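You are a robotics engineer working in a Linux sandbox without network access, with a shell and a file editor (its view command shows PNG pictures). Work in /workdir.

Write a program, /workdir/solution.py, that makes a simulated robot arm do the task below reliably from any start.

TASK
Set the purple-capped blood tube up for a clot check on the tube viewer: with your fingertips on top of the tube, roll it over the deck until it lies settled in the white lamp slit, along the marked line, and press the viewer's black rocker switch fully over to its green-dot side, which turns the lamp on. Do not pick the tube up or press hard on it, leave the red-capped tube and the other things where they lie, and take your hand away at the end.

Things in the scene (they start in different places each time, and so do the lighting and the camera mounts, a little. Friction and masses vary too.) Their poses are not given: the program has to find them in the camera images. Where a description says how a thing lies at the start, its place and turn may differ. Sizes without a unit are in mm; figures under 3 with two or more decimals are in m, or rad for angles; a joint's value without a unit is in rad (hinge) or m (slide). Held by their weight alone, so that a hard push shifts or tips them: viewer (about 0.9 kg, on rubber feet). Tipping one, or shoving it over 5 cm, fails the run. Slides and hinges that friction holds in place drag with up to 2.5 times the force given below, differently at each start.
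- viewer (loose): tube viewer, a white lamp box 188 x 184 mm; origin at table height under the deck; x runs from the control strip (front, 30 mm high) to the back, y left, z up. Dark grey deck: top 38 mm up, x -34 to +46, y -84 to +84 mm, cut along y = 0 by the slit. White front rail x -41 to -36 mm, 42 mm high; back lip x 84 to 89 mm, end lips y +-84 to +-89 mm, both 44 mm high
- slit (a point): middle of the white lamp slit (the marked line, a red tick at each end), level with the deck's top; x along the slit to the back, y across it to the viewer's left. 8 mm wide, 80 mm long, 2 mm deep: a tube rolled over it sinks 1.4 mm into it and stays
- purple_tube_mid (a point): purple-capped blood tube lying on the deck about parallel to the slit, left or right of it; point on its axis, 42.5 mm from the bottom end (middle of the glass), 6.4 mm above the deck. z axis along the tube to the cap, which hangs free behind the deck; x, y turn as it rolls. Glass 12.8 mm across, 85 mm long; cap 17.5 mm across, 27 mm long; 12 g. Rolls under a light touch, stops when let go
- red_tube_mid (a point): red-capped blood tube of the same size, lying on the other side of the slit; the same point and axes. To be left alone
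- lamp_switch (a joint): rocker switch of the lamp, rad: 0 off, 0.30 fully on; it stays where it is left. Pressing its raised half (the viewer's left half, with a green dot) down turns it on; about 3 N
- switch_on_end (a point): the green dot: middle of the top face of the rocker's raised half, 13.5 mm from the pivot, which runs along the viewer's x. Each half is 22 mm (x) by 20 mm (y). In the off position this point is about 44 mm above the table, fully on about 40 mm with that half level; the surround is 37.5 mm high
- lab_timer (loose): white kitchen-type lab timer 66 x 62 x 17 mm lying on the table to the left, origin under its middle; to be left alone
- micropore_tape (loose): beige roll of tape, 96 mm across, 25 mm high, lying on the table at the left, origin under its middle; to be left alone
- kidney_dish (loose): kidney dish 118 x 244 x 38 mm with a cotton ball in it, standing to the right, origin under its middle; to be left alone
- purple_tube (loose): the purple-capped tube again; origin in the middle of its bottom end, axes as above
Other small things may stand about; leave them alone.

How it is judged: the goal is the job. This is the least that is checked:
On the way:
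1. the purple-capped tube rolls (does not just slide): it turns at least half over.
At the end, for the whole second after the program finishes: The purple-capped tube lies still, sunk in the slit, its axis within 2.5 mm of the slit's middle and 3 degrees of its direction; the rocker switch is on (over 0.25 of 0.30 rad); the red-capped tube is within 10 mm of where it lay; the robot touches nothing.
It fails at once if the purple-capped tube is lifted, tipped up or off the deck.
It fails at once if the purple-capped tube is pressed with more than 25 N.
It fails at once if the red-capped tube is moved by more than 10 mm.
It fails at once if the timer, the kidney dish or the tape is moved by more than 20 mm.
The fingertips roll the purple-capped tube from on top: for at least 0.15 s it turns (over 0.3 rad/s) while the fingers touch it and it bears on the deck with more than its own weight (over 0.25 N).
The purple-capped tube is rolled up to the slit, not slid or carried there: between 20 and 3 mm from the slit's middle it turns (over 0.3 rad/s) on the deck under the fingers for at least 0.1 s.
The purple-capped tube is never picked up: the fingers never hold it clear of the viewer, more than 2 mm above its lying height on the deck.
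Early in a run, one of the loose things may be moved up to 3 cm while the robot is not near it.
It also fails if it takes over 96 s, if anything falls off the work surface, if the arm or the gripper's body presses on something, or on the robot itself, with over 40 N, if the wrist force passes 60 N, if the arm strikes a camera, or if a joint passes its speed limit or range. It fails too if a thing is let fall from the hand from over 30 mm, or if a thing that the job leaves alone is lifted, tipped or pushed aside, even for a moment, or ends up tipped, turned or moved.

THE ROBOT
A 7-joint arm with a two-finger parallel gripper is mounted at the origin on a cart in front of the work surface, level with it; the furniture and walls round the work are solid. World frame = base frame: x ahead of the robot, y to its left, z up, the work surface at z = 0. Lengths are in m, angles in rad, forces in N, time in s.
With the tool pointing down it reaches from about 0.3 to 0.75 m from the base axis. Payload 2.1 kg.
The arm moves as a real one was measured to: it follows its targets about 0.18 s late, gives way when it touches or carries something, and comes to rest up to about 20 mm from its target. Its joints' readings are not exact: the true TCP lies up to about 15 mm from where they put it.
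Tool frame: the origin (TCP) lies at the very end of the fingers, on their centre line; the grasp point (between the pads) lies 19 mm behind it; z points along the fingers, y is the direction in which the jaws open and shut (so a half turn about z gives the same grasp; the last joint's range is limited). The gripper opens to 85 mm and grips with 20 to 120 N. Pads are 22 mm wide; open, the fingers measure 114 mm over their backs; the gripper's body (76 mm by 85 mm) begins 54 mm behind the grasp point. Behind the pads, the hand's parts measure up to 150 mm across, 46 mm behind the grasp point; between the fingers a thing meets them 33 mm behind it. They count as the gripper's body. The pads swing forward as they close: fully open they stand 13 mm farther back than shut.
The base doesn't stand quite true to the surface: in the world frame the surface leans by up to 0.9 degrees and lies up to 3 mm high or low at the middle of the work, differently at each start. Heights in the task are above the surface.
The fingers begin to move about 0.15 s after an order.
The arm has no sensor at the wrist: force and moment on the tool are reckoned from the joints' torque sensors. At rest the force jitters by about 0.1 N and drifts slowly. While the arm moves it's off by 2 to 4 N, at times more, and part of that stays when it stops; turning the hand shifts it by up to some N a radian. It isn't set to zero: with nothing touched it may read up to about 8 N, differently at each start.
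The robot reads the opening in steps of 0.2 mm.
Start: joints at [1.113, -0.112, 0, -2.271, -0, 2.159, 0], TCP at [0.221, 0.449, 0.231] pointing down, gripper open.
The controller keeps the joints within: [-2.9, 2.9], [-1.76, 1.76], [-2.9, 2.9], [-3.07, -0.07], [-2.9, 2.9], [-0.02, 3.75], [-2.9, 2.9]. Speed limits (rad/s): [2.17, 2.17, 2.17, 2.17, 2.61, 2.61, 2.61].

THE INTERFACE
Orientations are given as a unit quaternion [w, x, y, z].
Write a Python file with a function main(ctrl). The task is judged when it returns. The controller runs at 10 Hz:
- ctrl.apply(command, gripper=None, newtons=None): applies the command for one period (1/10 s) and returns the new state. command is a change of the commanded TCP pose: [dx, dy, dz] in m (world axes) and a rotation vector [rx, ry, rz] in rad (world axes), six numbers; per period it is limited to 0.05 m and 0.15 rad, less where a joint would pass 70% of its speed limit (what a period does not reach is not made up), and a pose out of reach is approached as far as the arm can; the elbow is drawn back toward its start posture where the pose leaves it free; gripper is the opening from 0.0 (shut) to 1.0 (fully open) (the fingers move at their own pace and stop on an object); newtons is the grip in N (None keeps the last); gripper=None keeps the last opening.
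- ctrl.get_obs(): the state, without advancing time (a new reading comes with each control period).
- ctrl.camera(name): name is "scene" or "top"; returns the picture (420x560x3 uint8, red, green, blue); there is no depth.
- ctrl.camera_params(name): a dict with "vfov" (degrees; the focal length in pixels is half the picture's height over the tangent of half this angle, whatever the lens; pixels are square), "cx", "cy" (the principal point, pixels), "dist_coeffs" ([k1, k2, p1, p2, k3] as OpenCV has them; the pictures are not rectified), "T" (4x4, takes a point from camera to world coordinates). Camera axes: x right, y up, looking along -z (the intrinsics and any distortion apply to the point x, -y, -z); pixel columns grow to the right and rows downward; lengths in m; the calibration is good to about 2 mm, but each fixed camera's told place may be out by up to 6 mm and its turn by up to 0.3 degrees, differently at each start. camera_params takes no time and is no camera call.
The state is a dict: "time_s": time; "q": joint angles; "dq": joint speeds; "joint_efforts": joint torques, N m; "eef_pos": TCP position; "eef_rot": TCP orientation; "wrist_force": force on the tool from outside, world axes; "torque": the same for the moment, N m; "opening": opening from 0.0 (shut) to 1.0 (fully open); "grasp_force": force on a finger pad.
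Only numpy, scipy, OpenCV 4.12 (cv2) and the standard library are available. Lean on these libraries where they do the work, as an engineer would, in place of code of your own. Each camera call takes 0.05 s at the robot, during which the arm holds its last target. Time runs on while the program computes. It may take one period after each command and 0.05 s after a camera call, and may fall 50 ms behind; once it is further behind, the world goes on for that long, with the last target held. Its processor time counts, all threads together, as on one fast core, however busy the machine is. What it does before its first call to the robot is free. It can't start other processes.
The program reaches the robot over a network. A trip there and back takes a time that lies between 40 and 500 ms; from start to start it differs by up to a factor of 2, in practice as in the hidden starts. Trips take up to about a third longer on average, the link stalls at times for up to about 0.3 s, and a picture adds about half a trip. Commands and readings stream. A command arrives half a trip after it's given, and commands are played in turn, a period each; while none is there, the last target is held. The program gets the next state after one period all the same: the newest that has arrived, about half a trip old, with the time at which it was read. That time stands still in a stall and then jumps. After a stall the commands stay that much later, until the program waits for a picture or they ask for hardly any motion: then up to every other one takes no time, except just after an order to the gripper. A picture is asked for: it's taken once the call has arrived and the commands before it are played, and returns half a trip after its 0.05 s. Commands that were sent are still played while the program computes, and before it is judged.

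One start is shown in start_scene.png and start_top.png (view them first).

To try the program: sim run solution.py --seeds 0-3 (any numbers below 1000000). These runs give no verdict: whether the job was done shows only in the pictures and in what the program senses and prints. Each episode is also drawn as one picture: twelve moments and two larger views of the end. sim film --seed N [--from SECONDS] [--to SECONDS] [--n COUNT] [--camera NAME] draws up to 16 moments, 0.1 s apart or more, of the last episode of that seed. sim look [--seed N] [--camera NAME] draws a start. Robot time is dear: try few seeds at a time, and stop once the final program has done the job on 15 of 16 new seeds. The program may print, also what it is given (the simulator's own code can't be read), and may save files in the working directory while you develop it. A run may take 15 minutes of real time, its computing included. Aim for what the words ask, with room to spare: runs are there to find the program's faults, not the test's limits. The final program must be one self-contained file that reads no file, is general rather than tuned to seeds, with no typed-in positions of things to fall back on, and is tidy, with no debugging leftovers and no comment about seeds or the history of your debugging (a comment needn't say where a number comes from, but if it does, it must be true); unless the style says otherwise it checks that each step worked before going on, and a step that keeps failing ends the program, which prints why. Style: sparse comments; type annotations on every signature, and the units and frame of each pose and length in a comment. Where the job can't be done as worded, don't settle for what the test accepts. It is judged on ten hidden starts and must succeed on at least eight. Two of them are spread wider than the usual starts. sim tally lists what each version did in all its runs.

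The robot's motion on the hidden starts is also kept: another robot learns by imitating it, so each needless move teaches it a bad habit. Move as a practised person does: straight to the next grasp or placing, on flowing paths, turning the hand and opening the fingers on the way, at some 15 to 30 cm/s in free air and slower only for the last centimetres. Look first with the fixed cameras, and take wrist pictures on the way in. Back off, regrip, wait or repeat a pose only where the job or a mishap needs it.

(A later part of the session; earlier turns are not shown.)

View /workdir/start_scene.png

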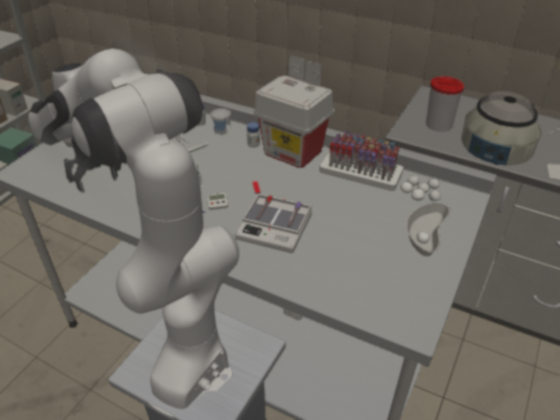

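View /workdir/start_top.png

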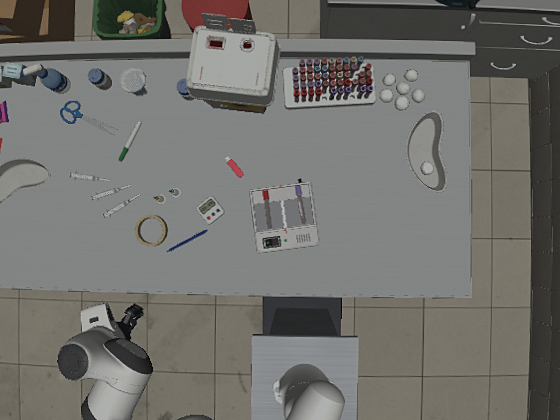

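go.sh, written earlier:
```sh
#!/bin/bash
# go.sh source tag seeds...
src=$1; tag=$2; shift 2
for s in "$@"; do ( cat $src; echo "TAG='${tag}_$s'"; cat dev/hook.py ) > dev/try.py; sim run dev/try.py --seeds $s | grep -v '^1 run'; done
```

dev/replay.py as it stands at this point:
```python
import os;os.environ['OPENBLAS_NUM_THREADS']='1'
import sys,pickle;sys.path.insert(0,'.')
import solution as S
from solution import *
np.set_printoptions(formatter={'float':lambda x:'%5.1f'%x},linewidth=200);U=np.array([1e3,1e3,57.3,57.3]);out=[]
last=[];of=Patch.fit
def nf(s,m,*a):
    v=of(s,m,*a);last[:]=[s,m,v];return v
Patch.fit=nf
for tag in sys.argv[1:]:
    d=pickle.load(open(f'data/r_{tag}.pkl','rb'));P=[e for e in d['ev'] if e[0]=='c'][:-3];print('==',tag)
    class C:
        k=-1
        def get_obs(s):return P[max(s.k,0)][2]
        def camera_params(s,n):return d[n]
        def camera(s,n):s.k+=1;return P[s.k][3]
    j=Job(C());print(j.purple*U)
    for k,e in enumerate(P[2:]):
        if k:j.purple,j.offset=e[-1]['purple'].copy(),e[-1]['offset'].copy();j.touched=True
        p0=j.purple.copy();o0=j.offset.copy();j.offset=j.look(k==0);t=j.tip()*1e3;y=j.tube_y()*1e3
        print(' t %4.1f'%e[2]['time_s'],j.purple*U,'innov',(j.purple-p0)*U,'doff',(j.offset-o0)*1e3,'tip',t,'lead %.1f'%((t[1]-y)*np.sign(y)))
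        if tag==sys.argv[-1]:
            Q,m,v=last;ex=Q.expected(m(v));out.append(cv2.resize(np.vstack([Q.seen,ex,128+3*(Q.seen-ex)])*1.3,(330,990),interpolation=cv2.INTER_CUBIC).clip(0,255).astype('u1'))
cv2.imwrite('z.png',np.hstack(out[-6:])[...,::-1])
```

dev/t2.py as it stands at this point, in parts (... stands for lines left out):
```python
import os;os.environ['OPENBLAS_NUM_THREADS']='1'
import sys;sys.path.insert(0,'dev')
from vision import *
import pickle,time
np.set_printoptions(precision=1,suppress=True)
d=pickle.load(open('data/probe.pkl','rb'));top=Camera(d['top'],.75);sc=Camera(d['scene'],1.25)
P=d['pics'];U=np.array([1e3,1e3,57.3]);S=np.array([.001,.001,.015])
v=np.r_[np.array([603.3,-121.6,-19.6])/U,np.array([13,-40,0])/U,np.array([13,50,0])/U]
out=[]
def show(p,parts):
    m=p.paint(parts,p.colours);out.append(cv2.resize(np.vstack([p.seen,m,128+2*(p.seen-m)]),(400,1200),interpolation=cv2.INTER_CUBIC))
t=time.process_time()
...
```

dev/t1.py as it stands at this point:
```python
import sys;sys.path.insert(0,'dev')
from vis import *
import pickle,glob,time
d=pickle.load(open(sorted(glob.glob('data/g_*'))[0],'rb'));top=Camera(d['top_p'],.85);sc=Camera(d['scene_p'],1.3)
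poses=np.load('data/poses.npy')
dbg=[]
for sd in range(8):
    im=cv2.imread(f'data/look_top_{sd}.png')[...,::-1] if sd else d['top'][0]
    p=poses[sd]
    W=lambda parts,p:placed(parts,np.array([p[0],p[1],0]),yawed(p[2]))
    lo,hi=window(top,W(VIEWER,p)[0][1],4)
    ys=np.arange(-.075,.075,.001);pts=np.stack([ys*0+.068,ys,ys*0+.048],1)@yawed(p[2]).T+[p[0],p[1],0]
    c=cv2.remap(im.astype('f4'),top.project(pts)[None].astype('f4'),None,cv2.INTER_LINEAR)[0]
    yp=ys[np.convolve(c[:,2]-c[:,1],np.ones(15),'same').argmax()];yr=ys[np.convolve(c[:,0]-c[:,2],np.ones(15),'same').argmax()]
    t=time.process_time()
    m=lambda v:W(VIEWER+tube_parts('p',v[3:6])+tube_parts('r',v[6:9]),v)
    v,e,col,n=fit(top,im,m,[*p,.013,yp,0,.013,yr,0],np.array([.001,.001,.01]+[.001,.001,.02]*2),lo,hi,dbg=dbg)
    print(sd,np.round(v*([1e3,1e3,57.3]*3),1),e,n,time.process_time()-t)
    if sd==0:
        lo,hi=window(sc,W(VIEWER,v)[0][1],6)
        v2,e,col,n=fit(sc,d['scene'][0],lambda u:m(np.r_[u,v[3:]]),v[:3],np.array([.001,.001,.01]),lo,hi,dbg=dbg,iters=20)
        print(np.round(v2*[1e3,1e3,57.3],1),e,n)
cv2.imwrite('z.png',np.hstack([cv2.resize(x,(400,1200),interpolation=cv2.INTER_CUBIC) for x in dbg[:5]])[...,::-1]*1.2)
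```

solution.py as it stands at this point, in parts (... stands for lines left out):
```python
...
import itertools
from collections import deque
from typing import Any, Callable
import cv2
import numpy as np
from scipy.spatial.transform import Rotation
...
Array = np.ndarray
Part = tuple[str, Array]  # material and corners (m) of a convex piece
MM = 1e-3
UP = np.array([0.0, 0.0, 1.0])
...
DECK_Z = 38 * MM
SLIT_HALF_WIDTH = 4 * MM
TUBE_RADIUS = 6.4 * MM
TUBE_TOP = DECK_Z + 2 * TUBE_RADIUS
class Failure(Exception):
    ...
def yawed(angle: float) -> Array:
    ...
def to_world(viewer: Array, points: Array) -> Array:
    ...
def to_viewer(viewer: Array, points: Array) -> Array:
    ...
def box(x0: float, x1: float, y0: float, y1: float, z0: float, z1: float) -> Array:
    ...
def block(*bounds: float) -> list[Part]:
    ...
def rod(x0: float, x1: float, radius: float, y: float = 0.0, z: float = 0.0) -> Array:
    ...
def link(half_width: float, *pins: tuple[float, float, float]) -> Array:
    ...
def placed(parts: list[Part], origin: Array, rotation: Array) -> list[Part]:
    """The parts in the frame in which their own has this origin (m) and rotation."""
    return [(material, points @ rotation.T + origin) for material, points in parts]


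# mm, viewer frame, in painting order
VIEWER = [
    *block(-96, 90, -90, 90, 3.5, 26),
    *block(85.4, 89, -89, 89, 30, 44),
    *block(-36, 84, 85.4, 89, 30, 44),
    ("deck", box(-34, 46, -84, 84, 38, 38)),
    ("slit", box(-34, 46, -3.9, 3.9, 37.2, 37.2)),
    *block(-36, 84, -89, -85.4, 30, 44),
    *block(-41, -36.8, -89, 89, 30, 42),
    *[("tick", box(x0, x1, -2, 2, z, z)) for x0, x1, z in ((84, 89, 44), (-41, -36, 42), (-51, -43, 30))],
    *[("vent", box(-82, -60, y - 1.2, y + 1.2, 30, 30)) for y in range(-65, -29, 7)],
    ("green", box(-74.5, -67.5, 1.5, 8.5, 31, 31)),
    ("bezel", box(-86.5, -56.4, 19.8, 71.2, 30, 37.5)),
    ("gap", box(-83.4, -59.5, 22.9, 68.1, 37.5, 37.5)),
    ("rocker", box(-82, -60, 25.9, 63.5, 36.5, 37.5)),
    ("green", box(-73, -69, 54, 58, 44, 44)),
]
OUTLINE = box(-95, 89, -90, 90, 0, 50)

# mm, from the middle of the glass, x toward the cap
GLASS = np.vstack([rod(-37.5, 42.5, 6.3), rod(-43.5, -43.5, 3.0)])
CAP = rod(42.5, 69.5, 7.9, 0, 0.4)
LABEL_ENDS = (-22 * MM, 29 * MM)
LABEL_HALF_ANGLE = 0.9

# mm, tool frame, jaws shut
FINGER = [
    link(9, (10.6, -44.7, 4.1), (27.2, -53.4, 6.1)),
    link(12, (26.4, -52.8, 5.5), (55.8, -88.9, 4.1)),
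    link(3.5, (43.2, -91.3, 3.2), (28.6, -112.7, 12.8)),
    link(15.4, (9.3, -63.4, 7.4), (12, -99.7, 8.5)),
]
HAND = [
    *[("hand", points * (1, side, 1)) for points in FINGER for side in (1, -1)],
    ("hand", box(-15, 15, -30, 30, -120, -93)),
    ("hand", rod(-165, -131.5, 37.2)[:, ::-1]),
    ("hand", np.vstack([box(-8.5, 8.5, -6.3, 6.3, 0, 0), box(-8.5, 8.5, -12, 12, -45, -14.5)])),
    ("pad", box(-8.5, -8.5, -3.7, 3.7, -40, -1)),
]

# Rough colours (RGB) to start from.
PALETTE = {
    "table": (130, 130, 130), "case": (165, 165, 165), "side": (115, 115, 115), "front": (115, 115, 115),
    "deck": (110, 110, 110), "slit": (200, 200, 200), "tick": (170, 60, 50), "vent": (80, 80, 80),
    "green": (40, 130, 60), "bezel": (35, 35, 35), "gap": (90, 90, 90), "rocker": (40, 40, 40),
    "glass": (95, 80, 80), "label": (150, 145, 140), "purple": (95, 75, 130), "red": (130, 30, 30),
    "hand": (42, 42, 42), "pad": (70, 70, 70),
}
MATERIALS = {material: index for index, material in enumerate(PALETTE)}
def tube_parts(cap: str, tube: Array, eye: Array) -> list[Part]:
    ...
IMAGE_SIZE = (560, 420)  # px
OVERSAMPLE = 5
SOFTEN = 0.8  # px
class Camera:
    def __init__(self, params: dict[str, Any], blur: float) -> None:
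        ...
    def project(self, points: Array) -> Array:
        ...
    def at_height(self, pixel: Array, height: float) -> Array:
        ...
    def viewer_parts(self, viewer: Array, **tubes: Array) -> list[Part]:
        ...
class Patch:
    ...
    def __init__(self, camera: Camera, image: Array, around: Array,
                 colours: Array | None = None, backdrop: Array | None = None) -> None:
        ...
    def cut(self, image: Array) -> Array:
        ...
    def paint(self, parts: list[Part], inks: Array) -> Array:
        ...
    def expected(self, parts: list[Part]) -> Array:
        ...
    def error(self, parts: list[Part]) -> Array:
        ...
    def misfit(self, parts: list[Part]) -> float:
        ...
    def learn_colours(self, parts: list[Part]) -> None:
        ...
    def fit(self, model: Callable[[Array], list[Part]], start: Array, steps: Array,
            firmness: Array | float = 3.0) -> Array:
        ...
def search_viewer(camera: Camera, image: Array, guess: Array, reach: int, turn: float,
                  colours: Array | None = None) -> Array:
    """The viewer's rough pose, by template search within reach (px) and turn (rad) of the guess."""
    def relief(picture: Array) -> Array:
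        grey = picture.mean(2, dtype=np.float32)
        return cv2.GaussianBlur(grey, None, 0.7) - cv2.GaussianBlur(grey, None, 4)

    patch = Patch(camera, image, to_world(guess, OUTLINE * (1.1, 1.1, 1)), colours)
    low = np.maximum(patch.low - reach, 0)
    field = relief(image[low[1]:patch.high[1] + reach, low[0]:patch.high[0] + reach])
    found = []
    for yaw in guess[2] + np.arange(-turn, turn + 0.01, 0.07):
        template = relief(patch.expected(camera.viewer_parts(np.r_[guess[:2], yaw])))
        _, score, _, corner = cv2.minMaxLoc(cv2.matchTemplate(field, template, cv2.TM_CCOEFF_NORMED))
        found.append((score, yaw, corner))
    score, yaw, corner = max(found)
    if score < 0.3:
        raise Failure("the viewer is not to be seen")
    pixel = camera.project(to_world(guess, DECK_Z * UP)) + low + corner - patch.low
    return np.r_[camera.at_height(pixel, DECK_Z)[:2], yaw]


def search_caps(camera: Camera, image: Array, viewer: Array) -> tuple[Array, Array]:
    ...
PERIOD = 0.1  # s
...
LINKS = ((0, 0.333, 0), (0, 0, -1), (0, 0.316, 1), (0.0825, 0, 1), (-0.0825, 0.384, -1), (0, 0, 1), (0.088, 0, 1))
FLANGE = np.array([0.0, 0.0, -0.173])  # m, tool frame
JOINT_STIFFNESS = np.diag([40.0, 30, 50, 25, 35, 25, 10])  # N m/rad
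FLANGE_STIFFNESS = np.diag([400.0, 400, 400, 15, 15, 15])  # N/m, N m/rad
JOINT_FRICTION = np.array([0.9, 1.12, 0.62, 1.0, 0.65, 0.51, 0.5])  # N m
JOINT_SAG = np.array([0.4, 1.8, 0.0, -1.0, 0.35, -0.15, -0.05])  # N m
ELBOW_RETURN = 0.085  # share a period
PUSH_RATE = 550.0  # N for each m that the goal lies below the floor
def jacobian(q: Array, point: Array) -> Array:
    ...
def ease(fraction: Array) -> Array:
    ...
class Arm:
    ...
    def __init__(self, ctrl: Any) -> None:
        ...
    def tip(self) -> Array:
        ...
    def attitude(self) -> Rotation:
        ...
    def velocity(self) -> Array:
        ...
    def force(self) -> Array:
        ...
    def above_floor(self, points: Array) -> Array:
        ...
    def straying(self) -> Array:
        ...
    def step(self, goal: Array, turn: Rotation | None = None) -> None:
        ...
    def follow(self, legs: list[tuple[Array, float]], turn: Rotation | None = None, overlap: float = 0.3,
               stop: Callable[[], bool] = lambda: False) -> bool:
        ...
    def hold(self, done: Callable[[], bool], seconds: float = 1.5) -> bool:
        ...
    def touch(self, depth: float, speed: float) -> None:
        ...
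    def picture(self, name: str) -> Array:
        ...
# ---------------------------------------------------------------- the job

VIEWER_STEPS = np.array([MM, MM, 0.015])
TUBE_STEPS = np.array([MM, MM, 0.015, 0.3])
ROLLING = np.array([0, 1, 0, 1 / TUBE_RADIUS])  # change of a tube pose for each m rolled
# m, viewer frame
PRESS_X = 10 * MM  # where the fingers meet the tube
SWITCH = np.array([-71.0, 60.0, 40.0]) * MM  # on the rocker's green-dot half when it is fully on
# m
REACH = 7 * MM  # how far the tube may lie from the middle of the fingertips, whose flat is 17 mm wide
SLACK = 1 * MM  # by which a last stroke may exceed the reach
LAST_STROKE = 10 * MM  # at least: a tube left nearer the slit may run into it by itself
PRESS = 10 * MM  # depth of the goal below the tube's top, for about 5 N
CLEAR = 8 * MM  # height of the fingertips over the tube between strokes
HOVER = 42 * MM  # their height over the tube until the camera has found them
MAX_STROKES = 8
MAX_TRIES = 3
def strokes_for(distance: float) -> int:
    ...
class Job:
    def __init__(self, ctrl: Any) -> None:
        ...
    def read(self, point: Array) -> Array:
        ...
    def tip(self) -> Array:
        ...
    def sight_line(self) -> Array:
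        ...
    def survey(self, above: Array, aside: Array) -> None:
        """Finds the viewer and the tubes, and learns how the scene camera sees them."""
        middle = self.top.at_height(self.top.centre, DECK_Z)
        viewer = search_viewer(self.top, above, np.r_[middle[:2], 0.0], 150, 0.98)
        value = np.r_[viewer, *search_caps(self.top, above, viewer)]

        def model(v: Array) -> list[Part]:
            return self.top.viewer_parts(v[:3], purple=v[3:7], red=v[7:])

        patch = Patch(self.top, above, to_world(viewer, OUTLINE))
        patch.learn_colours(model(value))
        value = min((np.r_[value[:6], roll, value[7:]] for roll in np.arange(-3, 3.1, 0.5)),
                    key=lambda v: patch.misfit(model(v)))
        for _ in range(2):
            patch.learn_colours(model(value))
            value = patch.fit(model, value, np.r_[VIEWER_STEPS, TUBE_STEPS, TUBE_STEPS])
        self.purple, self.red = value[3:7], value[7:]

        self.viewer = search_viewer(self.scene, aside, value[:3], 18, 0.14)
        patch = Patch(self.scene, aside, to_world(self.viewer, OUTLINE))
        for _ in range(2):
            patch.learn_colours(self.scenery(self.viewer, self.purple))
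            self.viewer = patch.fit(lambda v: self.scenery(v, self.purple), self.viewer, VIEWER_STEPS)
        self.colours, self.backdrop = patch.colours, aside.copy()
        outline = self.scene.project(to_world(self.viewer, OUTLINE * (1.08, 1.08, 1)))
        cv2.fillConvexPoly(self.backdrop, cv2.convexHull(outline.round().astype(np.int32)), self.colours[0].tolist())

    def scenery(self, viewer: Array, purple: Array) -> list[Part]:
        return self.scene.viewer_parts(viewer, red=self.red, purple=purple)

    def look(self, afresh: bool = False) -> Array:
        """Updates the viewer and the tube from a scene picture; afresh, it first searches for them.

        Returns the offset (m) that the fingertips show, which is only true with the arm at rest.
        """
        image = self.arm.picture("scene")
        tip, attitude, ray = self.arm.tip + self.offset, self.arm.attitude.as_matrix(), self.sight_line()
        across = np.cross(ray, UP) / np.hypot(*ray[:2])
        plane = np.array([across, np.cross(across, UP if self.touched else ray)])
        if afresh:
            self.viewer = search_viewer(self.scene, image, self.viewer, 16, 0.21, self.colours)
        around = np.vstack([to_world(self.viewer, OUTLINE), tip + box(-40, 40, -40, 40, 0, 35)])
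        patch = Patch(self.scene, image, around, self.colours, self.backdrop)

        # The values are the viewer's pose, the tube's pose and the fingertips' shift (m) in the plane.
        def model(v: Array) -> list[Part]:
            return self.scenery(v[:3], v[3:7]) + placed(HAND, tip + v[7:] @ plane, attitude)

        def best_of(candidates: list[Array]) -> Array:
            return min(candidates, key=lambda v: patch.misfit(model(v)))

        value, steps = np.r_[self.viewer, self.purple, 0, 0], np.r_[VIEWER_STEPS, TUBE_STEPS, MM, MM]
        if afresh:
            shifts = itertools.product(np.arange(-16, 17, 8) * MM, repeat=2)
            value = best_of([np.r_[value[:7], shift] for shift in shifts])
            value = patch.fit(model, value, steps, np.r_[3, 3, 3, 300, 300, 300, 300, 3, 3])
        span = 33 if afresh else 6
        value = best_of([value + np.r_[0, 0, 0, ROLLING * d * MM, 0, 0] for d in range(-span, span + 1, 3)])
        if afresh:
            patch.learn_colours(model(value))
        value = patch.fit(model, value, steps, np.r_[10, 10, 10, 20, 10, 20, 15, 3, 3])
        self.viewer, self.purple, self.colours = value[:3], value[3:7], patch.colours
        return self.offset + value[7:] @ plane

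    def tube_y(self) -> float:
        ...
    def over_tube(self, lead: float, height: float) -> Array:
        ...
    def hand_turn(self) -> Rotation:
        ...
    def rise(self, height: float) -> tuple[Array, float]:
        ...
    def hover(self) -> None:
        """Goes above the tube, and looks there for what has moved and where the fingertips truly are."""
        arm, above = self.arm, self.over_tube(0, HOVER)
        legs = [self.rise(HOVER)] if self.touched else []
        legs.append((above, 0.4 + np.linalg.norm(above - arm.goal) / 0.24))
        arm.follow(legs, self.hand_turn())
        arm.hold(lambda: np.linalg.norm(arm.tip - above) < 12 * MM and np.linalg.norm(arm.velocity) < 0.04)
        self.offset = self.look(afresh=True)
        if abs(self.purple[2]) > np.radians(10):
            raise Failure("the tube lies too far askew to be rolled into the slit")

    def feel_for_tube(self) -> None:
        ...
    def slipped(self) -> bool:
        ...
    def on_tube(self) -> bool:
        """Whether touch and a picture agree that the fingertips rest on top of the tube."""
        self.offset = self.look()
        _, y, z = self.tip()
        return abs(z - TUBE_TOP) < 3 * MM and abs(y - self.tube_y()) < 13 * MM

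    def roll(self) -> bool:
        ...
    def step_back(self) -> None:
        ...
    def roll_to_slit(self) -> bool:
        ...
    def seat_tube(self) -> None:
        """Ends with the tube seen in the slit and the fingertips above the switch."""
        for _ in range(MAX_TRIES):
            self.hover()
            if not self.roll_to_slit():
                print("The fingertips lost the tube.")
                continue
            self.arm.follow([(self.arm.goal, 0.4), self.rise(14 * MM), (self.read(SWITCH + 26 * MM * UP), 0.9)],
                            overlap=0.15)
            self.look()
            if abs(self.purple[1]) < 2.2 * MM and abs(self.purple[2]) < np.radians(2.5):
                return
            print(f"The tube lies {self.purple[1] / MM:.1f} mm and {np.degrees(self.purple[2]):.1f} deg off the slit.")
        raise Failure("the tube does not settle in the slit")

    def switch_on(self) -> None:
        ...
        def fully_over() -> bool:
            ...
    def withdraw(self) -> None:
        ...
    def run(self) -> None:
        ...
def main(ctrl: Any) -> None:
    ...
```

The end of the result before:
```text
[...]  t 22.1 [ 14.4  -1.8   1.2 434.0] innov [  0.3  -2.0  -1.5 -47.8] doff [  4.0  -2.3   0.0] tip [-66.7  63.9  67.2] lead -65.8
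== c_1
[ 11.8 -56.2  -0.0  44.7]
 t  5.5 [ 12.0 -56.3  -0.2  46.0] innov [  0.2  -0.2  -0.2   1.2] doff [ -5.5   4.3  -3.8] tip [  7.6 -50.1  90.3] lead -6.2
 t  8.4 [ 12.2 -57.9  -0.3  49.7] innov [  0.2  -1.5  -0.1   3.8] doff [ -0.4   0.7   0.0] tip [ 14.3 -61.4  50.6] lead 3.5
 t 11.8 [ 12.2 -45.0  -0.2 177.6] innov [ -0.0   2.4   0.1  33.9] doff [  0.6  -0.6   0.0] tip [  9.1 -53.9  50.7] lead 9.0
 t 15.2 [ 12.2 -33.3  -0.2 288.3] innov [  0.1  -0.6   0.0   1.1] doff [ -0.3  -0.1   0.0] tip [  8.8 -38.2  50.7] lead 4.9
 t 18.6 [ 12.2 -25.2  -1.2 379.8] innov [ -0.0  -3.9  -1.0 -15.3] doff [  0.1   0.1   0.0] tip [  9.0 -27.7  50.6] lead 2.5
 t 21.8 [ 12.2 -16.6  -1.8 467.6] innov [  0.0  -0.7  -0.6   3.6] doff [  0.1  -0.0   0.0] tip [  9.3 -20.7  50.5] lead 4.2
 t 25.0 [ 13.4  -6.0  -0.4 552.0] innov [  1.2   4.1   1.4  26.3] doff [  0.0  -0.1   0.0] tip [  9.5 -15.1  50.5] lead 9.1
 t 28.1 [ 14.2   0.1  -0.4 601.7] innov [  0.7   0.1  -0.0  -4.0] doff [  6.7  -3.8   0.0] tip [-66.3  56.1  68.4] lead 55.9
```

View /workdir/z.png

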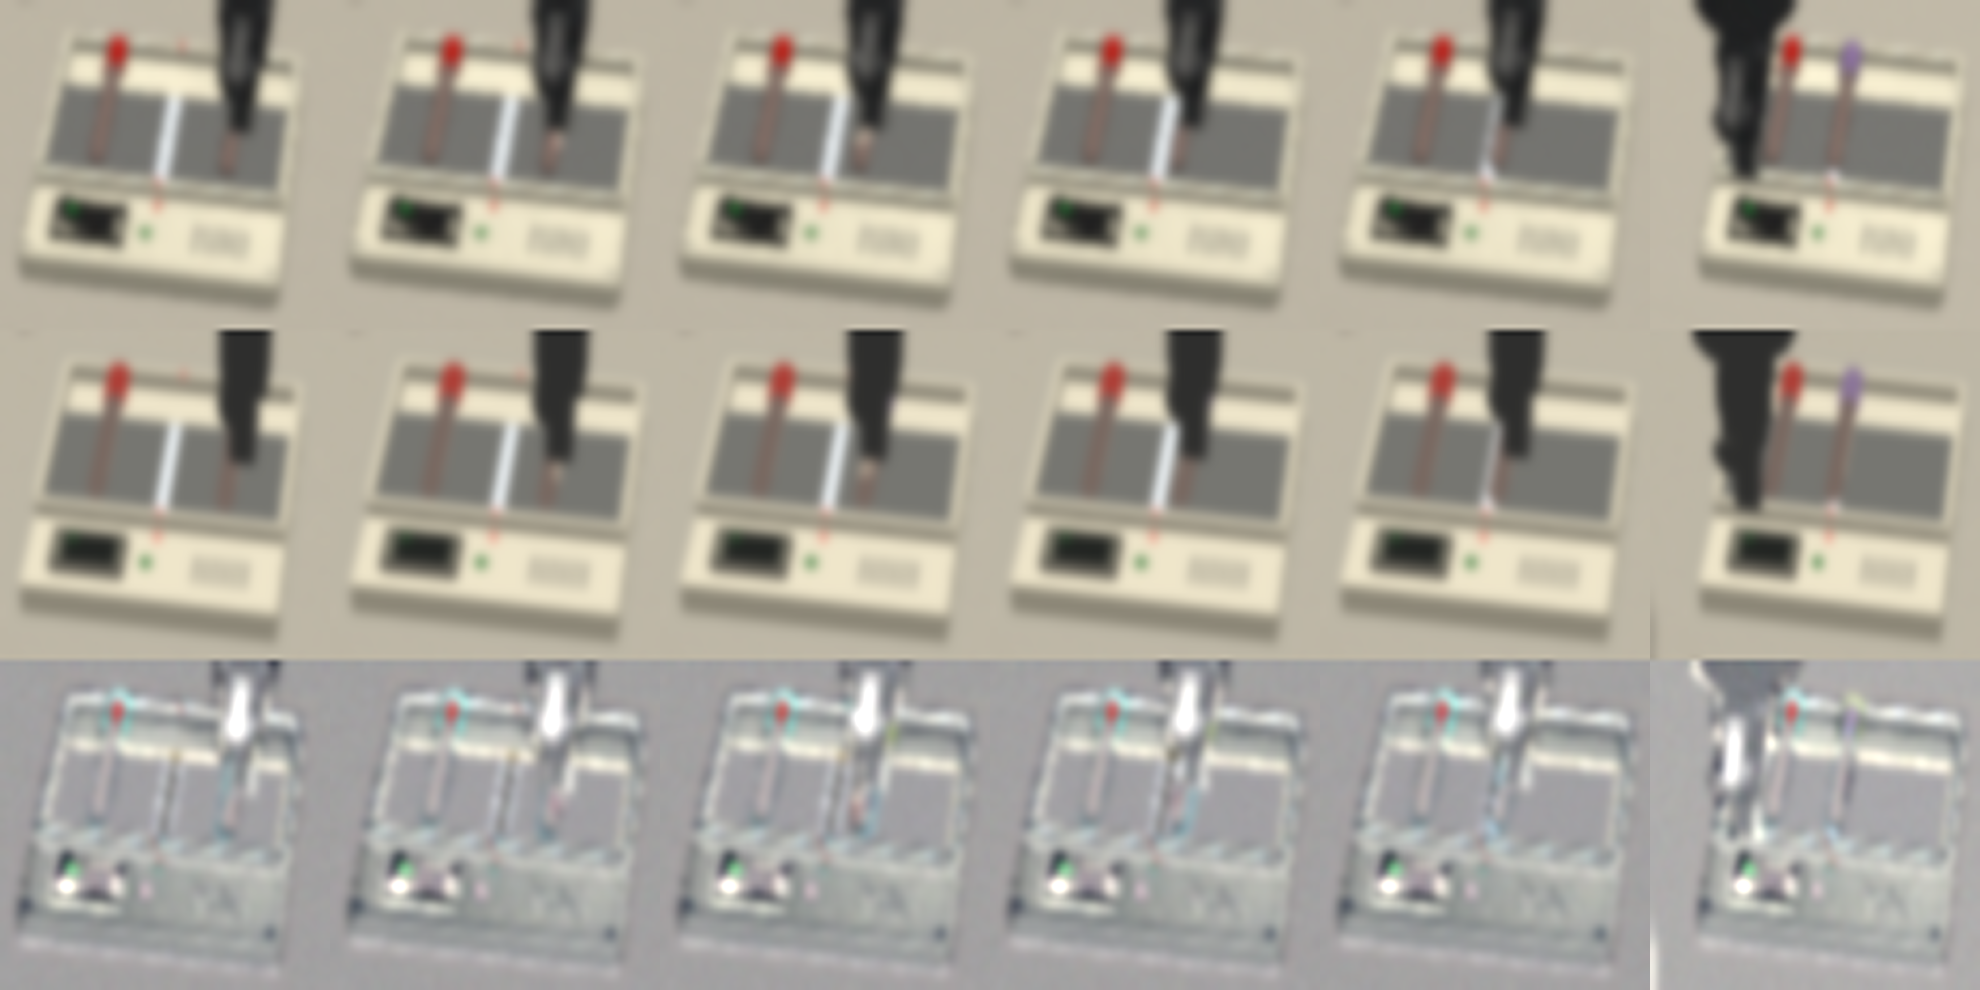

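```bash
cd /workdir; python3 - <<'E'
s=open('dev/part2.py').read()
for a,b in [('''    def look(self, afresh: bool = False) -> Array:
        """Updates the viewer and the tube from a scene picture; afresh, it first searches for them.

        Returns''','''    def look(self, doubt: float, afresh: bool = False) -> Array:
        """Updates the viewer and the tube from a scene picture.

        The tube is sought within doubt (m); with none, the picture only nudges its reckoned pose.
        Afresh, the viewer and the fingertips are searched for too.
        Returns'''),
('''        span = 33 if afresh else 6
        value = best_of([value + np.r_[0, 0, 0, ROLLING * d * MM, 0, 0] for d in range(-span, span + 1, 3)])
''','''        value = best_of([value + np.r_[0, 0, 0, ROLLING * d, 0, 0] for d in np.arange(-doubt, doubt + MM, 3 * MM)])
'''),
("        value = patch.fit(model, value, steps, np.r_[10, 10, 10, 20, 10, 20, 15, 3, 3])","        tube_firmness = (20, 10, 15, 15) if doubt else (50, 60, 60, 60)\n        value = patch.fit(model, value, steps, np.r_[10, 10, 10, tube_firmness, 3, 3])"),
("self.look(afresh=True)","self.look(33 * MM, afresh=True)"),("self.offset = self.look()","self.offset = self.look(0.0)"),("            self.look()\n","            self.look(12 * MM)\n"),("-71.0, 60.0","-71.0, 58.0")]:
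    assert a in s,a
    s=s.replace(a,b)
open('dev/part2.py','w').write(s)
s=open('dev/replay.py').read().replace("j.look(k==0)","j.look(.033 if k==0 else .012 if k==len(P)-3 else 0,k==0)");open('dev/replay.py','w').write(s)
E
cat dev/part1.py dev/part2.py > solution.py; python3 dev/replay.py c_9 c_0 c_1
for s in $(seq 48 167); do p=$(sim look --seed $s --camera top | sed 's/picture: //'); mv $p data/look_top_$s.png; done
cat > dev/t8.py <<'E'
import os;os.environ['OPENBLAS_NUM_THREADS']='1'
import sys,pickle;sys.path.insert(0,'.')
from solution import *
from multiprocessing import Pool
np.set_printoptions(formatter={'float':lambda x:'%6.1f'%x},linewidth=200);U=np.array([1e3,1e3,57.3,57.3])
top=Camera(pickle.load(open('data/probe.pkl','rb'))['top'],.78);sc=[];om=cv2.minMaxLoc
def mm(a):r=om(a);sc.append(r[1]);return r
cv2.minMaxLoc=mm
def f(sd):
    im=cv2.imread(f'data/look_top_{sd}.png')[...,::-1].copy();sc.clear()
    v=search_viewer(top,im,np.r_[top.at_height(top.centre,.038)[:2],0],150,.98);p,r=search_caps(top,im,v);P=Patch(top,im,to_world(v,OUTLINE));m=lambda x:top.viewer_parts(x[:3],purple=x[3:7],red=x[7:]);x=np.r_[v,p,r];P.learn_colours(m(x))
    x=min((np.r_[x[:6],q,x[7:]] for q in np.arange(-3,3.1,.5)),key=lambda v:P.misfit(m(v)))
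    for k in range(2):P.learn_colours(m(x));x=P.fit(m,x,np.r_[VIEWER_STEPS,TUBE_STEPS,TUBE_STEPS])
    c=P.colours;return np.r_[sd,x*np.r_[U[:3],U,U],max(sc)*100,np.median(sc)*100,P.misfit(m(x)),100*(c[14]/c[1])@[0,-1,1],100*(c[15]/c[1])@[1,0,-1]]
with Pool(4) as p:R=np.array(p.map(f,range(168)))
print(R.min(0),R.max(0),sep='\n')
for k in (1,2,3,6,7):
    o=R[np.argsort(R[:,k])];print(k);print(o[[0,1,2,-3,-2,-1],:9])
E
python3 dev/t8.py
```

```text
== c_9
[ 13.2  56.9   2.9  59.6]
 t  5.0 [ 12.7  56.6   2.7  59.1] innov [ -0.5  -0.3  -0.2  -0.5] doff [ -8.7   8.7  -6.8] tip [  3.2  68.4  86.9] lead 12.0
 t  7.4 [ 12.7  56.4   2.7  56.9] innov [ -0.0  -0.1  -0.1  -2.3] doff [  0.8   1.8   0.0] tip [ 13.6  61.5  50.6] lead 5.2
 t 10.7 [ 12.7  44.1   2.3 -52.9] innov [ -0.1   0.0  -0.1   4.9] doff [  0.4   0.0   0.0] tip [  8.9  49.5  50.6] lead 5.6
 t 13.9 [ 12.7  31.6   2.1 -119.9] innov [ -0.0  -0.1   0.0  -1.3] doff [ -0.7  -0.2   0.0] tip [  8.1  37.5  50.7] lead 6.0
 t 16.9 [ 12.6  20.1   2.4 -224.8] innov [ -0.1   0.3   0.1  -0.6] doff [ -0.1   0.2   0.0] tip [  9.0  25.6  50.7] lead 5.6
 t 20.1 [ 12.4   9.9   2.5 -353.1] innov [  0.0  -0.2  -0.0  -9.7] doff [  0.4   0.2   0.0] tip [  9.8  15.7  50.8] lead 6.0
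 t 23.2 [ 12.9   0.3   1.0 -397.8] innov [  0.5   0.2  -1.3  49.8] doff [  7.1  -4.4   0.0] tip [-62.5  54.1  67.1] lead 53.9
== c_0
[ 11.9 -42.1   3.7  82.6]
 t  5.9 [ 11.5 -41.7   3.1  83.6] innov [ -0.4   0.4  -0.5   1.1] doff [ -7.3   2.4  -7.7] tip [  1.1 -41.2  86.4] lead -0.6
 t  8.8 [ 11.7 -41.9   3.1  81.3] innov [  0.3  -0.2  -0.1   0.3] doff [ -0.8  -0.3   0.0] tip [ 12.7 -41.7  50.5] lead -0.3
 t 11.9 [ 12.2 -35.3   2.9 148.3] innov [  0.2   0.1   0.1  -0.9] doff [  0.5  -0.3   0.0] tip [  8.8 -42.0  50.5] lead 6.6
 t 15.4 [ 13.4 -22.0   3.0 236.6] innov [  0.3   0.3   0.1 -20.7] doff [ -0.4   0.4   0.0] tip [  9.7 -28.0  50.5] lead 5.8
 t 18.9 [ 14.7  -9.0   2.8 332.4] innov [  0.1   0.9  -0.4   9.8] doff [ -0.9  -0.5   0.0] tip [  7.9 -17.4  50.5] lead 8.3
 t 22.1 [ 14.5  -1.4   0.5 432.2] innov [  0.4  -1.6  -2.1 -49.6] doff [  4.0  -2.3   0.0] tip [-66.6  64.0  67.2] lead -65.4
== c_1
[ 11.8 -56.2  -0.0  44.7]
 t  5.5 [ 12.0 -56.3  -0.3  45.2] innov [  0.1  -0.1  -0.3   0.5] doff [ -5.5   4.4  -3.8] tip [  7.6 -50.1  90.3] lead -6.2
 t  8.4 [ 12.1 -56.5  -0.2  45.3] innov [  0.0  -0.2  -0.0  -0.7] doff [ -0.7   0.5   0.0] tip [ 13.9 -61.4  50.6] lead 5.0
 t 11.8 [ 12.2 -47.3  -0.3 143.9] innov [ -0.0   0.1  -0.0   0.2] doff [  0.5  -0.6   0.0] tip [  9.0 -53.9  50.7] lead 6.6
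 t 15.2 [ 12.2 -32.8  -0.2 286.8] innov [  0.0  -0.1   0.0  -0.4] doff [ -0.3  -0.1   0.0] tip [  8.8 -38.2  50.7] lead 5.5
 t 18.6 [ 12.2 -21.7  -0.2 391.1] innov [ -0.0  -0.3   0.0  -4.1] doff [ -0.1  -0.2   0.0] tip [  8.7 -27.9  50.6] lead 6.2
 t 21.8 [ 12.2 -15.9  -1.3 464.8] innov [ -0.0  -0.1  -0.1   0.8] doff [  0.1  -0.1   0.0] tip [  9.3 -20.7  50.5] lead 4.9
 t 25.0 [ 12.3  -7.9  -2.2 525.3] innov [  0.1   2.1  -0.4  -0.4] doff [ -0.6  -0.2   0.0] tip [  8.9 -15.0  50.5] lead 7.2
 t 28.1 [ 14.2   0.2  -0.5 602.1] innov [  0.8   0.2  -0.1  -3.5] doff [  6.7  -3.8   0.0] tip [-66.3  56.1  68.4] lead 55.9
[   0.0  461.1 -215.2  -19.9    7.3  -59.1   -6.5 -310.4    7.9  -57.4   -4.4   93.8   36.7   23.5    1.9   14.5   30.2]
[ 167.0  698.3  221.0   20.3   14.2   57.8    4.4  181.1   14.1   58.0    4.1  338.7   80.1   35.9    5.3   29.3   61.9]
1
[[ 161.0  461.1  139.2   -7.8   11.5  -49.2   -1.1   55.9   12.2]
 [  91.0  475.0  201.8   -9.1   14.1   55.9    4.1 -156.1   12.5]
 [  29.0  479.4  -13.7   -9.2    9.3  -53.4    0.4   67.7    9.7]
 [ 108.0  682.5   85.2   -7.4   11.9  -44.5    3.2 -110.8   10.4]
 [  39.0  686.3  -64.5   -7.0   10.6   51.0   -1.5   73.0   12.4]
 [  13.0  698.3  177.8   -8.6   13.4  -42.7   -3.0   60.6    9.8]]
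2
[[  60.0  551.9 -215.2   19.3   11.3  -50.1    4.1   77.1   13.5]
 [  17.0  671.0 -202.7   -4.1   10.6   45.1    2.1   74.4   12.4]
 [ 156.0  515.5 -198.7  -17.0    9.4  -55.2    3.7  101.0    9.5]
 [  91.0  475.0  201.8   -9.1   14.1   55.9    4.1 -156.1   12.5]
 [   7.0  641.6  215.1  -10.1   12.9  -48.4    3.1 -151.7   11.7]
 [ 141.0  568.6  221.0  -13.2   12.8  -46.1    0.0   75.8   12.4]]
3
[[  79.0  630.5   13.5  -19.9   10.4  -48.0    1.2   74.5   10.6]
 [   0.0  603.0 -121.5  -19.6   11.4  -42.0    3.5   81.4   12.7]
 [  52.0  574.4   74.5  -19.3   10.0  -40.2   -6.5  -46.5   11.1]
 [  73.0  534.7   42.8   19.3   10.3   37.4   -1.5   70.8   12.1]
 [  44.0  643.7  -64.1   19.8   11.5  -46.8   -0.6   46.3   10.0]
 [ 126.0  595.3   94.1   20.3    9.8   43.2    3.4   61.4   11.6]]
6
[[  52.0  574.4   74.5  -19.3   10.0  -40.2   -6.5  -46.5   11.1]
 [  86.0  675.0    0.5   -6.7   10.4  -50.2   -3.9 -197.6   10.5]
 [  65.0  529.4   99.0  -10.1   12.8   48.0   -3.6   27.2    9.7]
 [ 158.0  528.7  -31.0    2.6    9.7  -39.6    4.2   48.3   11.8]
 [  25.0  622.3 -153.1   -6.0    9.7  -52.8    4.3 -267.4    8.9]
 [ 118.0  649.4  166.5  -12.5   10.5  -40.5    4.4 -145.1   10.3]]
7
[[  84.0  501.5   59.5   14.3   10.8   51.0   -1.6 -310.4   11.3]
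 [  43.0  610.7    0.1   15.1   10.8  -49.5   -1.7 -297.0   11.1]
 [  21.0  525.9  132.8  -17.8   11.4   52.6   -2.2 -284.1   12.1]
 [  74.0  535.6  -84.5    7.3   12.5   50.7    1.6  164.3   14.1]
 [  46.0  555.6 -138.9    6.0   12.6  -42.5    1.9  172.3   13.9]
 [ 117.0  587.1  -98.3   -6.8    9.1  -45.3   -2.0  181.1   10.3]]
```

```bash
cd /workdir; cat > dev/t9.py <<'E'
import os;os.environ['OPENBLAS_NUM_THREADS']='1'
import sys,pickle;sys.path.insert(0,'.')
from solution import *
import solution as S
from multiprocessing import Pool
top=Camera(pickle.load(open('data/probe.pkl','rb'))['top'],.78);g=np.r_[top.at_height(top.centre,.038)[:2],0]
def f(a):
    sd,(s1,s2,deck,side,ol)=a
    im=cv2.imread(f'data/look_top_{sd}.png')[...,::-1].copy()
    def relief(p):
        p=p.mean(2,dtype='f4');return cv2.GaussianBlur(p,None,s1)-cv2.GaussianBlur(p,None,s2)
    P=Patch(top,im,to_world(g,OUTLINE*(ol,ol,1)));P.colours[4]=deck;P.colours[2:4]=side;low=np.maximum(P.low-150,0);F=relief(im[low[1]:P.high[1]+150,low[0]:P.high[0]+150])
    M=np.max([cv2.matchTemplate(F,relief(P.expected(top.viewer_parts(np.r_[g[:2],y]))),cv2.TM_CCOEFF_NORMED) for y in np.arange(-.98,.99,.07)],0)
    _,b,_,l=cv2.minMaxLoc(M);cv2.circle(M,l,5,0,-1);return b,M.max()
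with Pool(4) as p:
  for c in [(.7,4,110,115,1.1),(.7,4,135,115,1.1),(.7,4,135,70,1.1),(.7,2.5,135,70,1.1),(1,3,135,70,1.1),(1,3,150,70,1.1),(1,6,135,70,1.1),(1,3,135,115,1.1)]:
    R=np.array(p.map(f,[(s,c) for s in range(168)]));print(c,np.sort(R[:,0])[:3].round(2),R[:,1].max().round(2),np.sort(R[:,0]/R[:,1])[:4].round(2),np.argsort(R[:,0]/R[:,1])[:3])
E
python3 dev/t9.py
```

```text
(0.7, 4, 110, 115, 1.1) [0.37 0.38 0.43] 0.42 [1.13 1.15 1.22 1.26] [130  95   9]
(0.7, 4, 135, 115, 1.1) [0.44 0.44 0.48] 0.48 [1.13 1.14 1.17 1.21] [146 130  25]
(0.7, 4, 135, 70, 1.1) [0.45 0.45 0.5 ] 0.49 [1.14 1.17 1.18 1.21] [146 130  25]
(0.7, 2.5, 135, 70, 1.1) [0.39 0.42 0.43] 0.36 [1.3  1.32 1.35 1.43] [130 160   9]
(1, 3, 135, 70, 1.1) [0.45 0.45 0.5 ] 0.44 [1.23 1.3  1.35 1.35] [130  95   9]
(1, 3, 150, 70, 1.1) [0.47 0.48 0.51] 0.47 [1.2  1.23 1.23 1.3 ] [146 130  25]
(1, 6, 135, 70, 1.1) [0.5  0.53 0.59] 0.64 [1.   1.01 1.01 1.03] [130  25  95]
(1, 3, 135, 115, 1.1) [0.43 0.43 0.49] 0.44 [1.2  1.27 1.32 1.34] [130  95   9]
```

```bash
cd /workdir; python3 - <<'E'
s=open('dev/part1.py').read()
for a,b in [("grey, None, 4)","grey, None, 2.5)"),('"side": (115, 115, 115), "front": (115, 115, 115)','"side": (80, 80, 80), "front": (80, 80, 80)'),('"deck": (110, 110, 110)','"deck": (130, 130, 130)'),("score < 0.3","score < 0.28")]:
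    assert a in s;s=s.replace(a,b)
open('dev/part1.py','w').write(s)
s=open('dev/part2.py').read()
s=s.replace("""        patch.learn_colours(model(value))
        value = min((np.r_[value[:6]""","""        patch.learn_colours(model(value))
        patch.colours[MATERIALS["label"]] = 0.9 * patch.colours[MATERIALS["case"]]
        value = min((np.r_[value[:6]""")
open('dev/part2.py','w').write(s)
for f in('dev/t8.py','dev/rep.py'):
    s=open(f).read().replace("x=np.r_[v,p,r];P.learn_colours(m(x))","x=np.r_[v,p,r];P.learn_colours(m(x));P.colours[13]=.9*P.colours[1]");open(f,'w').write(s)
E
cat dev/part1.py dev/part2.py > solution.py; python3 dev/t8.py | tail -23; dev/go.sh solution.py d 91 60 13; python3 dev/replay.py d_60 d_13 d_91; cp z.png z2.png; python3 dev/rep.py d_91 d_60 d_13
```

View /workdir/z2.png

```text
 [   7.0  641.6  215.1  -10.1   14.8  -47.6    2.6   54.5   11.8]
 [ 141.0  568.6  221.0  -13.2   12.8  -46.1    0.0   75.3   12.5]]
3
[[  79.0  630.5   13.5  -20.0   10.4  -48.0    1.1   73.5   10.6]
 [   0.0  602.9 -121.4  -19.6   13.0  -41.0    2.5   61.9   12.9]
 [  11.0  600.5   -3.9  -19.3   10.4   52.3   -2.6   64.8   14.1]
 [  73.0  534.7   42.8   19.3   10.4   37.4   -1.3   71.3   12.0]
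 [  44.0  643.6  -64.1   19.9   11.6  -46.7   -0.9   45.2   10.1]
 [ 126.0  595.4   94.1   20.3    9.8   43.2    3.2   60.1   11.7]]
6
[[  86.0  675.0    0.5   -6.7   10.4  -50.5   -3.5 -201.9   10.4]
 [  65.0  529.4   99.0  -10.1   12.6   47.5   -3.1   44.1    9.7]
 [  13.0  698.3  177.7   -8.6   13.5  -42.7   -3.0   61.0    9.8]
 [  76.0  601.4    5.8    8.9    9.4   46.5    4.1   54.4   10.0]
 [ 158.0  528.7  -31.0    2.6    9.7  -40.0    4.6   56.1   11.7]
 [ 154.0  622.3  104.1  -13.2   13.0  -51.3    4.7   59.2   12.0]]
7
[[  21.0  525.9  132.8  -17.8   11.7   52.9   -2.4 -293.8   12.2]
 [  86.0  675.0    0.5   -6.7   10.4  -50.5   -3.5 -201.9   10.4]
 [ 133.0  535.7   28.3    4.2   11.0  -41.3    0.8 -165.6   10.9]
 [   2.0  617.1  -76.2  -14.8   10.1  -48.8   -1.3   83.4   10.7]
 [ 123.0  537.4  -97.8  -13.5   12.6  -44.4   -0.4   85.2    9.9]
 [  74.0  535.6  -84.5    7.3   12.7   50.7    1.5  169.4   14.2]]
seed 91: ran (41.3 s, 1.13 s of it while the program computed)
  peaks (forces smoothed over 0.04 s; joint_speed as a share of its limit): {'wrist_N': 13.91, 'joint_speed': 0.3}
  printed:
    The tube lies -4.4 mm and 2.8 deg off the slit.
    The tube lies in the slit and the lamp is on.
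seed 91 drawn, picture: /workdir/pics/film_10_91.png
seed 60: ran (30.35 s, 0.51 s of it while the program computed)
  peaks (forces smoothed over 0.04 s; joint_speed as a share of its limit): {'wrist_N': 9.8, 'joint_speed': 0.47}
  printed:
    The tube lies in the slit and the lamp is on.
seed 60 drawn, picture: /workdir/pics/film_11_60.png
seed 13: ran (34.25 s, 0.85 s of it while the program computed)
  peaks (forces smoothed over 0.04 s; joint_speed as a share of its limit): {'wrist_N': 9.75, 'joint_speed': 0.3}
  printed:
    The fingertips lost the tube.
    The fingertips lost the tube.
    The fingertips lost the tube.
    Stopped: the tube does not settle in the slit.
seed 13 drawn, picture: /workdir/pics/film_12_13.png
== d_60
[ 10.4 -49.0   3.6  61.3]
 t  6.2 [ 11.0 -48.3   3.5  54.4] innov [  0.7   0.7  -0.1  -6.9] doff [ -7.0   2.9  -7.2] tip [  3.0 -40.7  86.3] lead -7.7
 t  9.2 [ 10.9 -48.9   3.3  57.9] innov [ -0.2  -0.5  -0.2   3.5] doff [  0.3   0.6   0.0] tip [ 12.4 -56.5  50.5] lead 7.6
 t 12.8 [ 10.8 -35.9   3.2 176.4] innov [ -0.1  -0.3  -0.1   0.1] doff [  0.9  -0.6   0.0] tip [ 10.4 -42.1  50.4] lead 6.2
 t 16.2 [ 10.6 -23.0   3.1 295.1] innov [ -0.2  -0.1  -0.1   2.5] doff [  0.7   0.1   0.0] tip [ 10.0 -29.1  50.2] lead 6.0
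 t 19.6 [ 10.4 -10.7   3.1 405.6] innov [ -0.2  -0.2   0.0  -1.7] doff [ -0.4   0.1   0.0] tip [  9.0 -16.1  50.1] lead 5.4
 t 23.1 [  9.9  -0.1   0.4 506.8] innov [ -0.5  -0.1  -2.7   5.5] doff [  6.9  -5.4   0.0] tip [-66.9  51.1  68.6] lead -51.2
== d_13
[ 13.6 -43.8  -2.0 -131.9]
 t  5.2 [ 13.5 -44.6  -1.9 -139.7] innov [ -0.1  -0.8   0.1  -7.8] doff [ -5.7   2.7  -5.3] tip [  4.1 -40.6  88.7] lead -3.9
 t  8.0 [ 13.5 -44.5  -1.8 -140.5] innov [  0.0   0.0   0.0  -0.8] doff [ -0.5  -0.7   0.0] tip [ 14.4 -40.7  50.5] lead -3.8
 t 10.9 [ 13.4 -41.4  -2.0 -113.2] innov [ -0.1  -0.1  -0.2  -1.7] doff [  2.3   0.9   0.0] tip [  7.0 -49.4  41.6] lead 8.2
 t 13.2 [ 13.2 -41.2  -2.0 -119.5] innov [ -0.2   0.1  -0.0  -6.3] doff [ -1.2   0.0   0.0] tip [  9.1 -41.2  93.0] lead 0.1
 t 16.9 [ 13.3 -40.7  -3.4 -119.9] innov [ -0.1  -0.2  -0.1  -4.1] doff [ -0.7  -0.7   0.0] tip [ -3.8 -52.5  50.6] lead 11.9
 t 20.4 [ 13.4 -26.3  -3.6  17.6] innov [  0.1  -0.1  -0.2   3.4] doff [ -2.0  -0.6   0.0] tip [  7.2 -47.3  50.8] lead 21.2
 t 23.4 [ 13.3 -26.8  -4.0  20.8] innov [  0.0  -0.4  -0.4   6.8] doff [ -0.7  -1.1   0.0] tip [  9.8 -24.4  92.3] lead -2.2
 t 25.9 [ 14.4 -30.7  -5.5   9.1] innov [  0.1  -0.1  -0.2  13.4] doff [  0.1   0.4   0.0] tip [ 25.6 -19.3  50.4] lead -11.1
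 t 28.6 [ 14.6 -34.2  -6.7  13.5] innov [  0.2  -3.5  -1.3  15.9] doff [  0.3   1.0   0.0] tip [  5.7 -36.9  40.0] lead 3.2
== d_91
[ 13.0  56.0   3.3  68.1]
 t  4.2 [ 12.5  55.4   3.4  70.2] innov [ -0.5  -0.7   0.1   2.1] doff [ -9.8   3.5  -7.6] tip [  1.2  59.2  87.9] lead 4.0
 t  7.8 [ 12.3  55.5   3.6  73.3] innov [ -0.1   0.2   0.2   3.1] doff [ -0.3  -1.7   0.0] tip [  7.2  56.2  50.4] lead 0.8
 t 10.9 [ 12.5  48.3   3.7  25.3] innov [  0.2   0.6   0.2  22.2] doff [ -1.3   0.5   0.0] tip [  8.0  53.3  50.8] lead 5.1
 t 14.4 [ 12.6  36.8   3.5 -95.4] innov [  0.1   0.6  -0.2 -12.5] doff [  0.6   0.8   0.0] tip [  9.0  42.7  50.8] lead 6.0
 t 18.1 [ 12.7  23.6   3.3 -213.9] innov [  0.1  -0.2  -0.1  -2.2] doff [ -0.6   0.1   0.0] tip [  8.7  30.1  50.8] lead 6.7
 t 21.6 [ 12.8  10.9   3.4 -323.5] innov [  0.2  -0.0   0.0   4.3] doff [  0.0   0.0   0.0] tip [  9.2  16.6  50.8] lead 5.9
 t 25.0 [ 13.3  -0.4   2.6 -415.6] innov [  0.4  -0.6  -0.7   3.8] doff [ 18.6  -0.1   0.0] tip [-54.2  65.0  67.5] lead -65.5
 t 28.0 [ 13.9  -4.5   2.7 -491.6] innov [  0.0  -0.0  -0.1  -0.6] doff [  1.0   0.8   0.0] tip [ 13.7  -7.1  93.0] lead 2.5
 t 31.4 [ 13.8  -3.7   1.8 -463.4] innov [  0.1   0.2  -0.1  -2.6] doff [ -1.3  -1.3   0.0] tip [  8.0  -7.2  50.4] lead 3.4
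 t 34.3 [ 14.2  -2.0   0.8 -345.7] innov [  0.5  -2.1  -1.1  76.7] doff [ 18.7   0.0   0.0] tip [-54.5  66.6  67.0] lead -68.7
== d_91 viewer [437.6 167.3 -9.2] -> [438.6 166.6 -8.7] tube [13.0 56.0 3.3 68.1]
 END top: purple [13.8 -0.1 0.5] red moved [0.1 0.1] viewer moved [-0.1 -0.2 -0.1] tube-z last 50.4 min 50.4 switch [-71.4 62.4 40.4] looks 10 T 38.0
== d_60 viewer [537.5 -221.0 19.9] -> [537.5 -221.1 19.8] tube [10.4 -49.0 3.6 61.3]
 END top: purple [9.1 -0.4 -0.1] red moved [-0.0 -0.1] viewer moved [-0.0 0.1 -0.0] tube-z last 48.4 min 48.4 switch [-72.0 60.7 37.4] looks 6 T 26.9
== d_13 viewer [676.3 168.0 -10.1] -> [679.7 180.5 -9.1] tube [13.6 -43.8 -2.0 -131.9]
 END top: purple [15.5 -31.7 -13.7] red moved [0.0 -1.4] viewer moved [3.4 13.1 1.2] tube-z last 40.0 min 37.5 switch None looks 9 T 31.0
```

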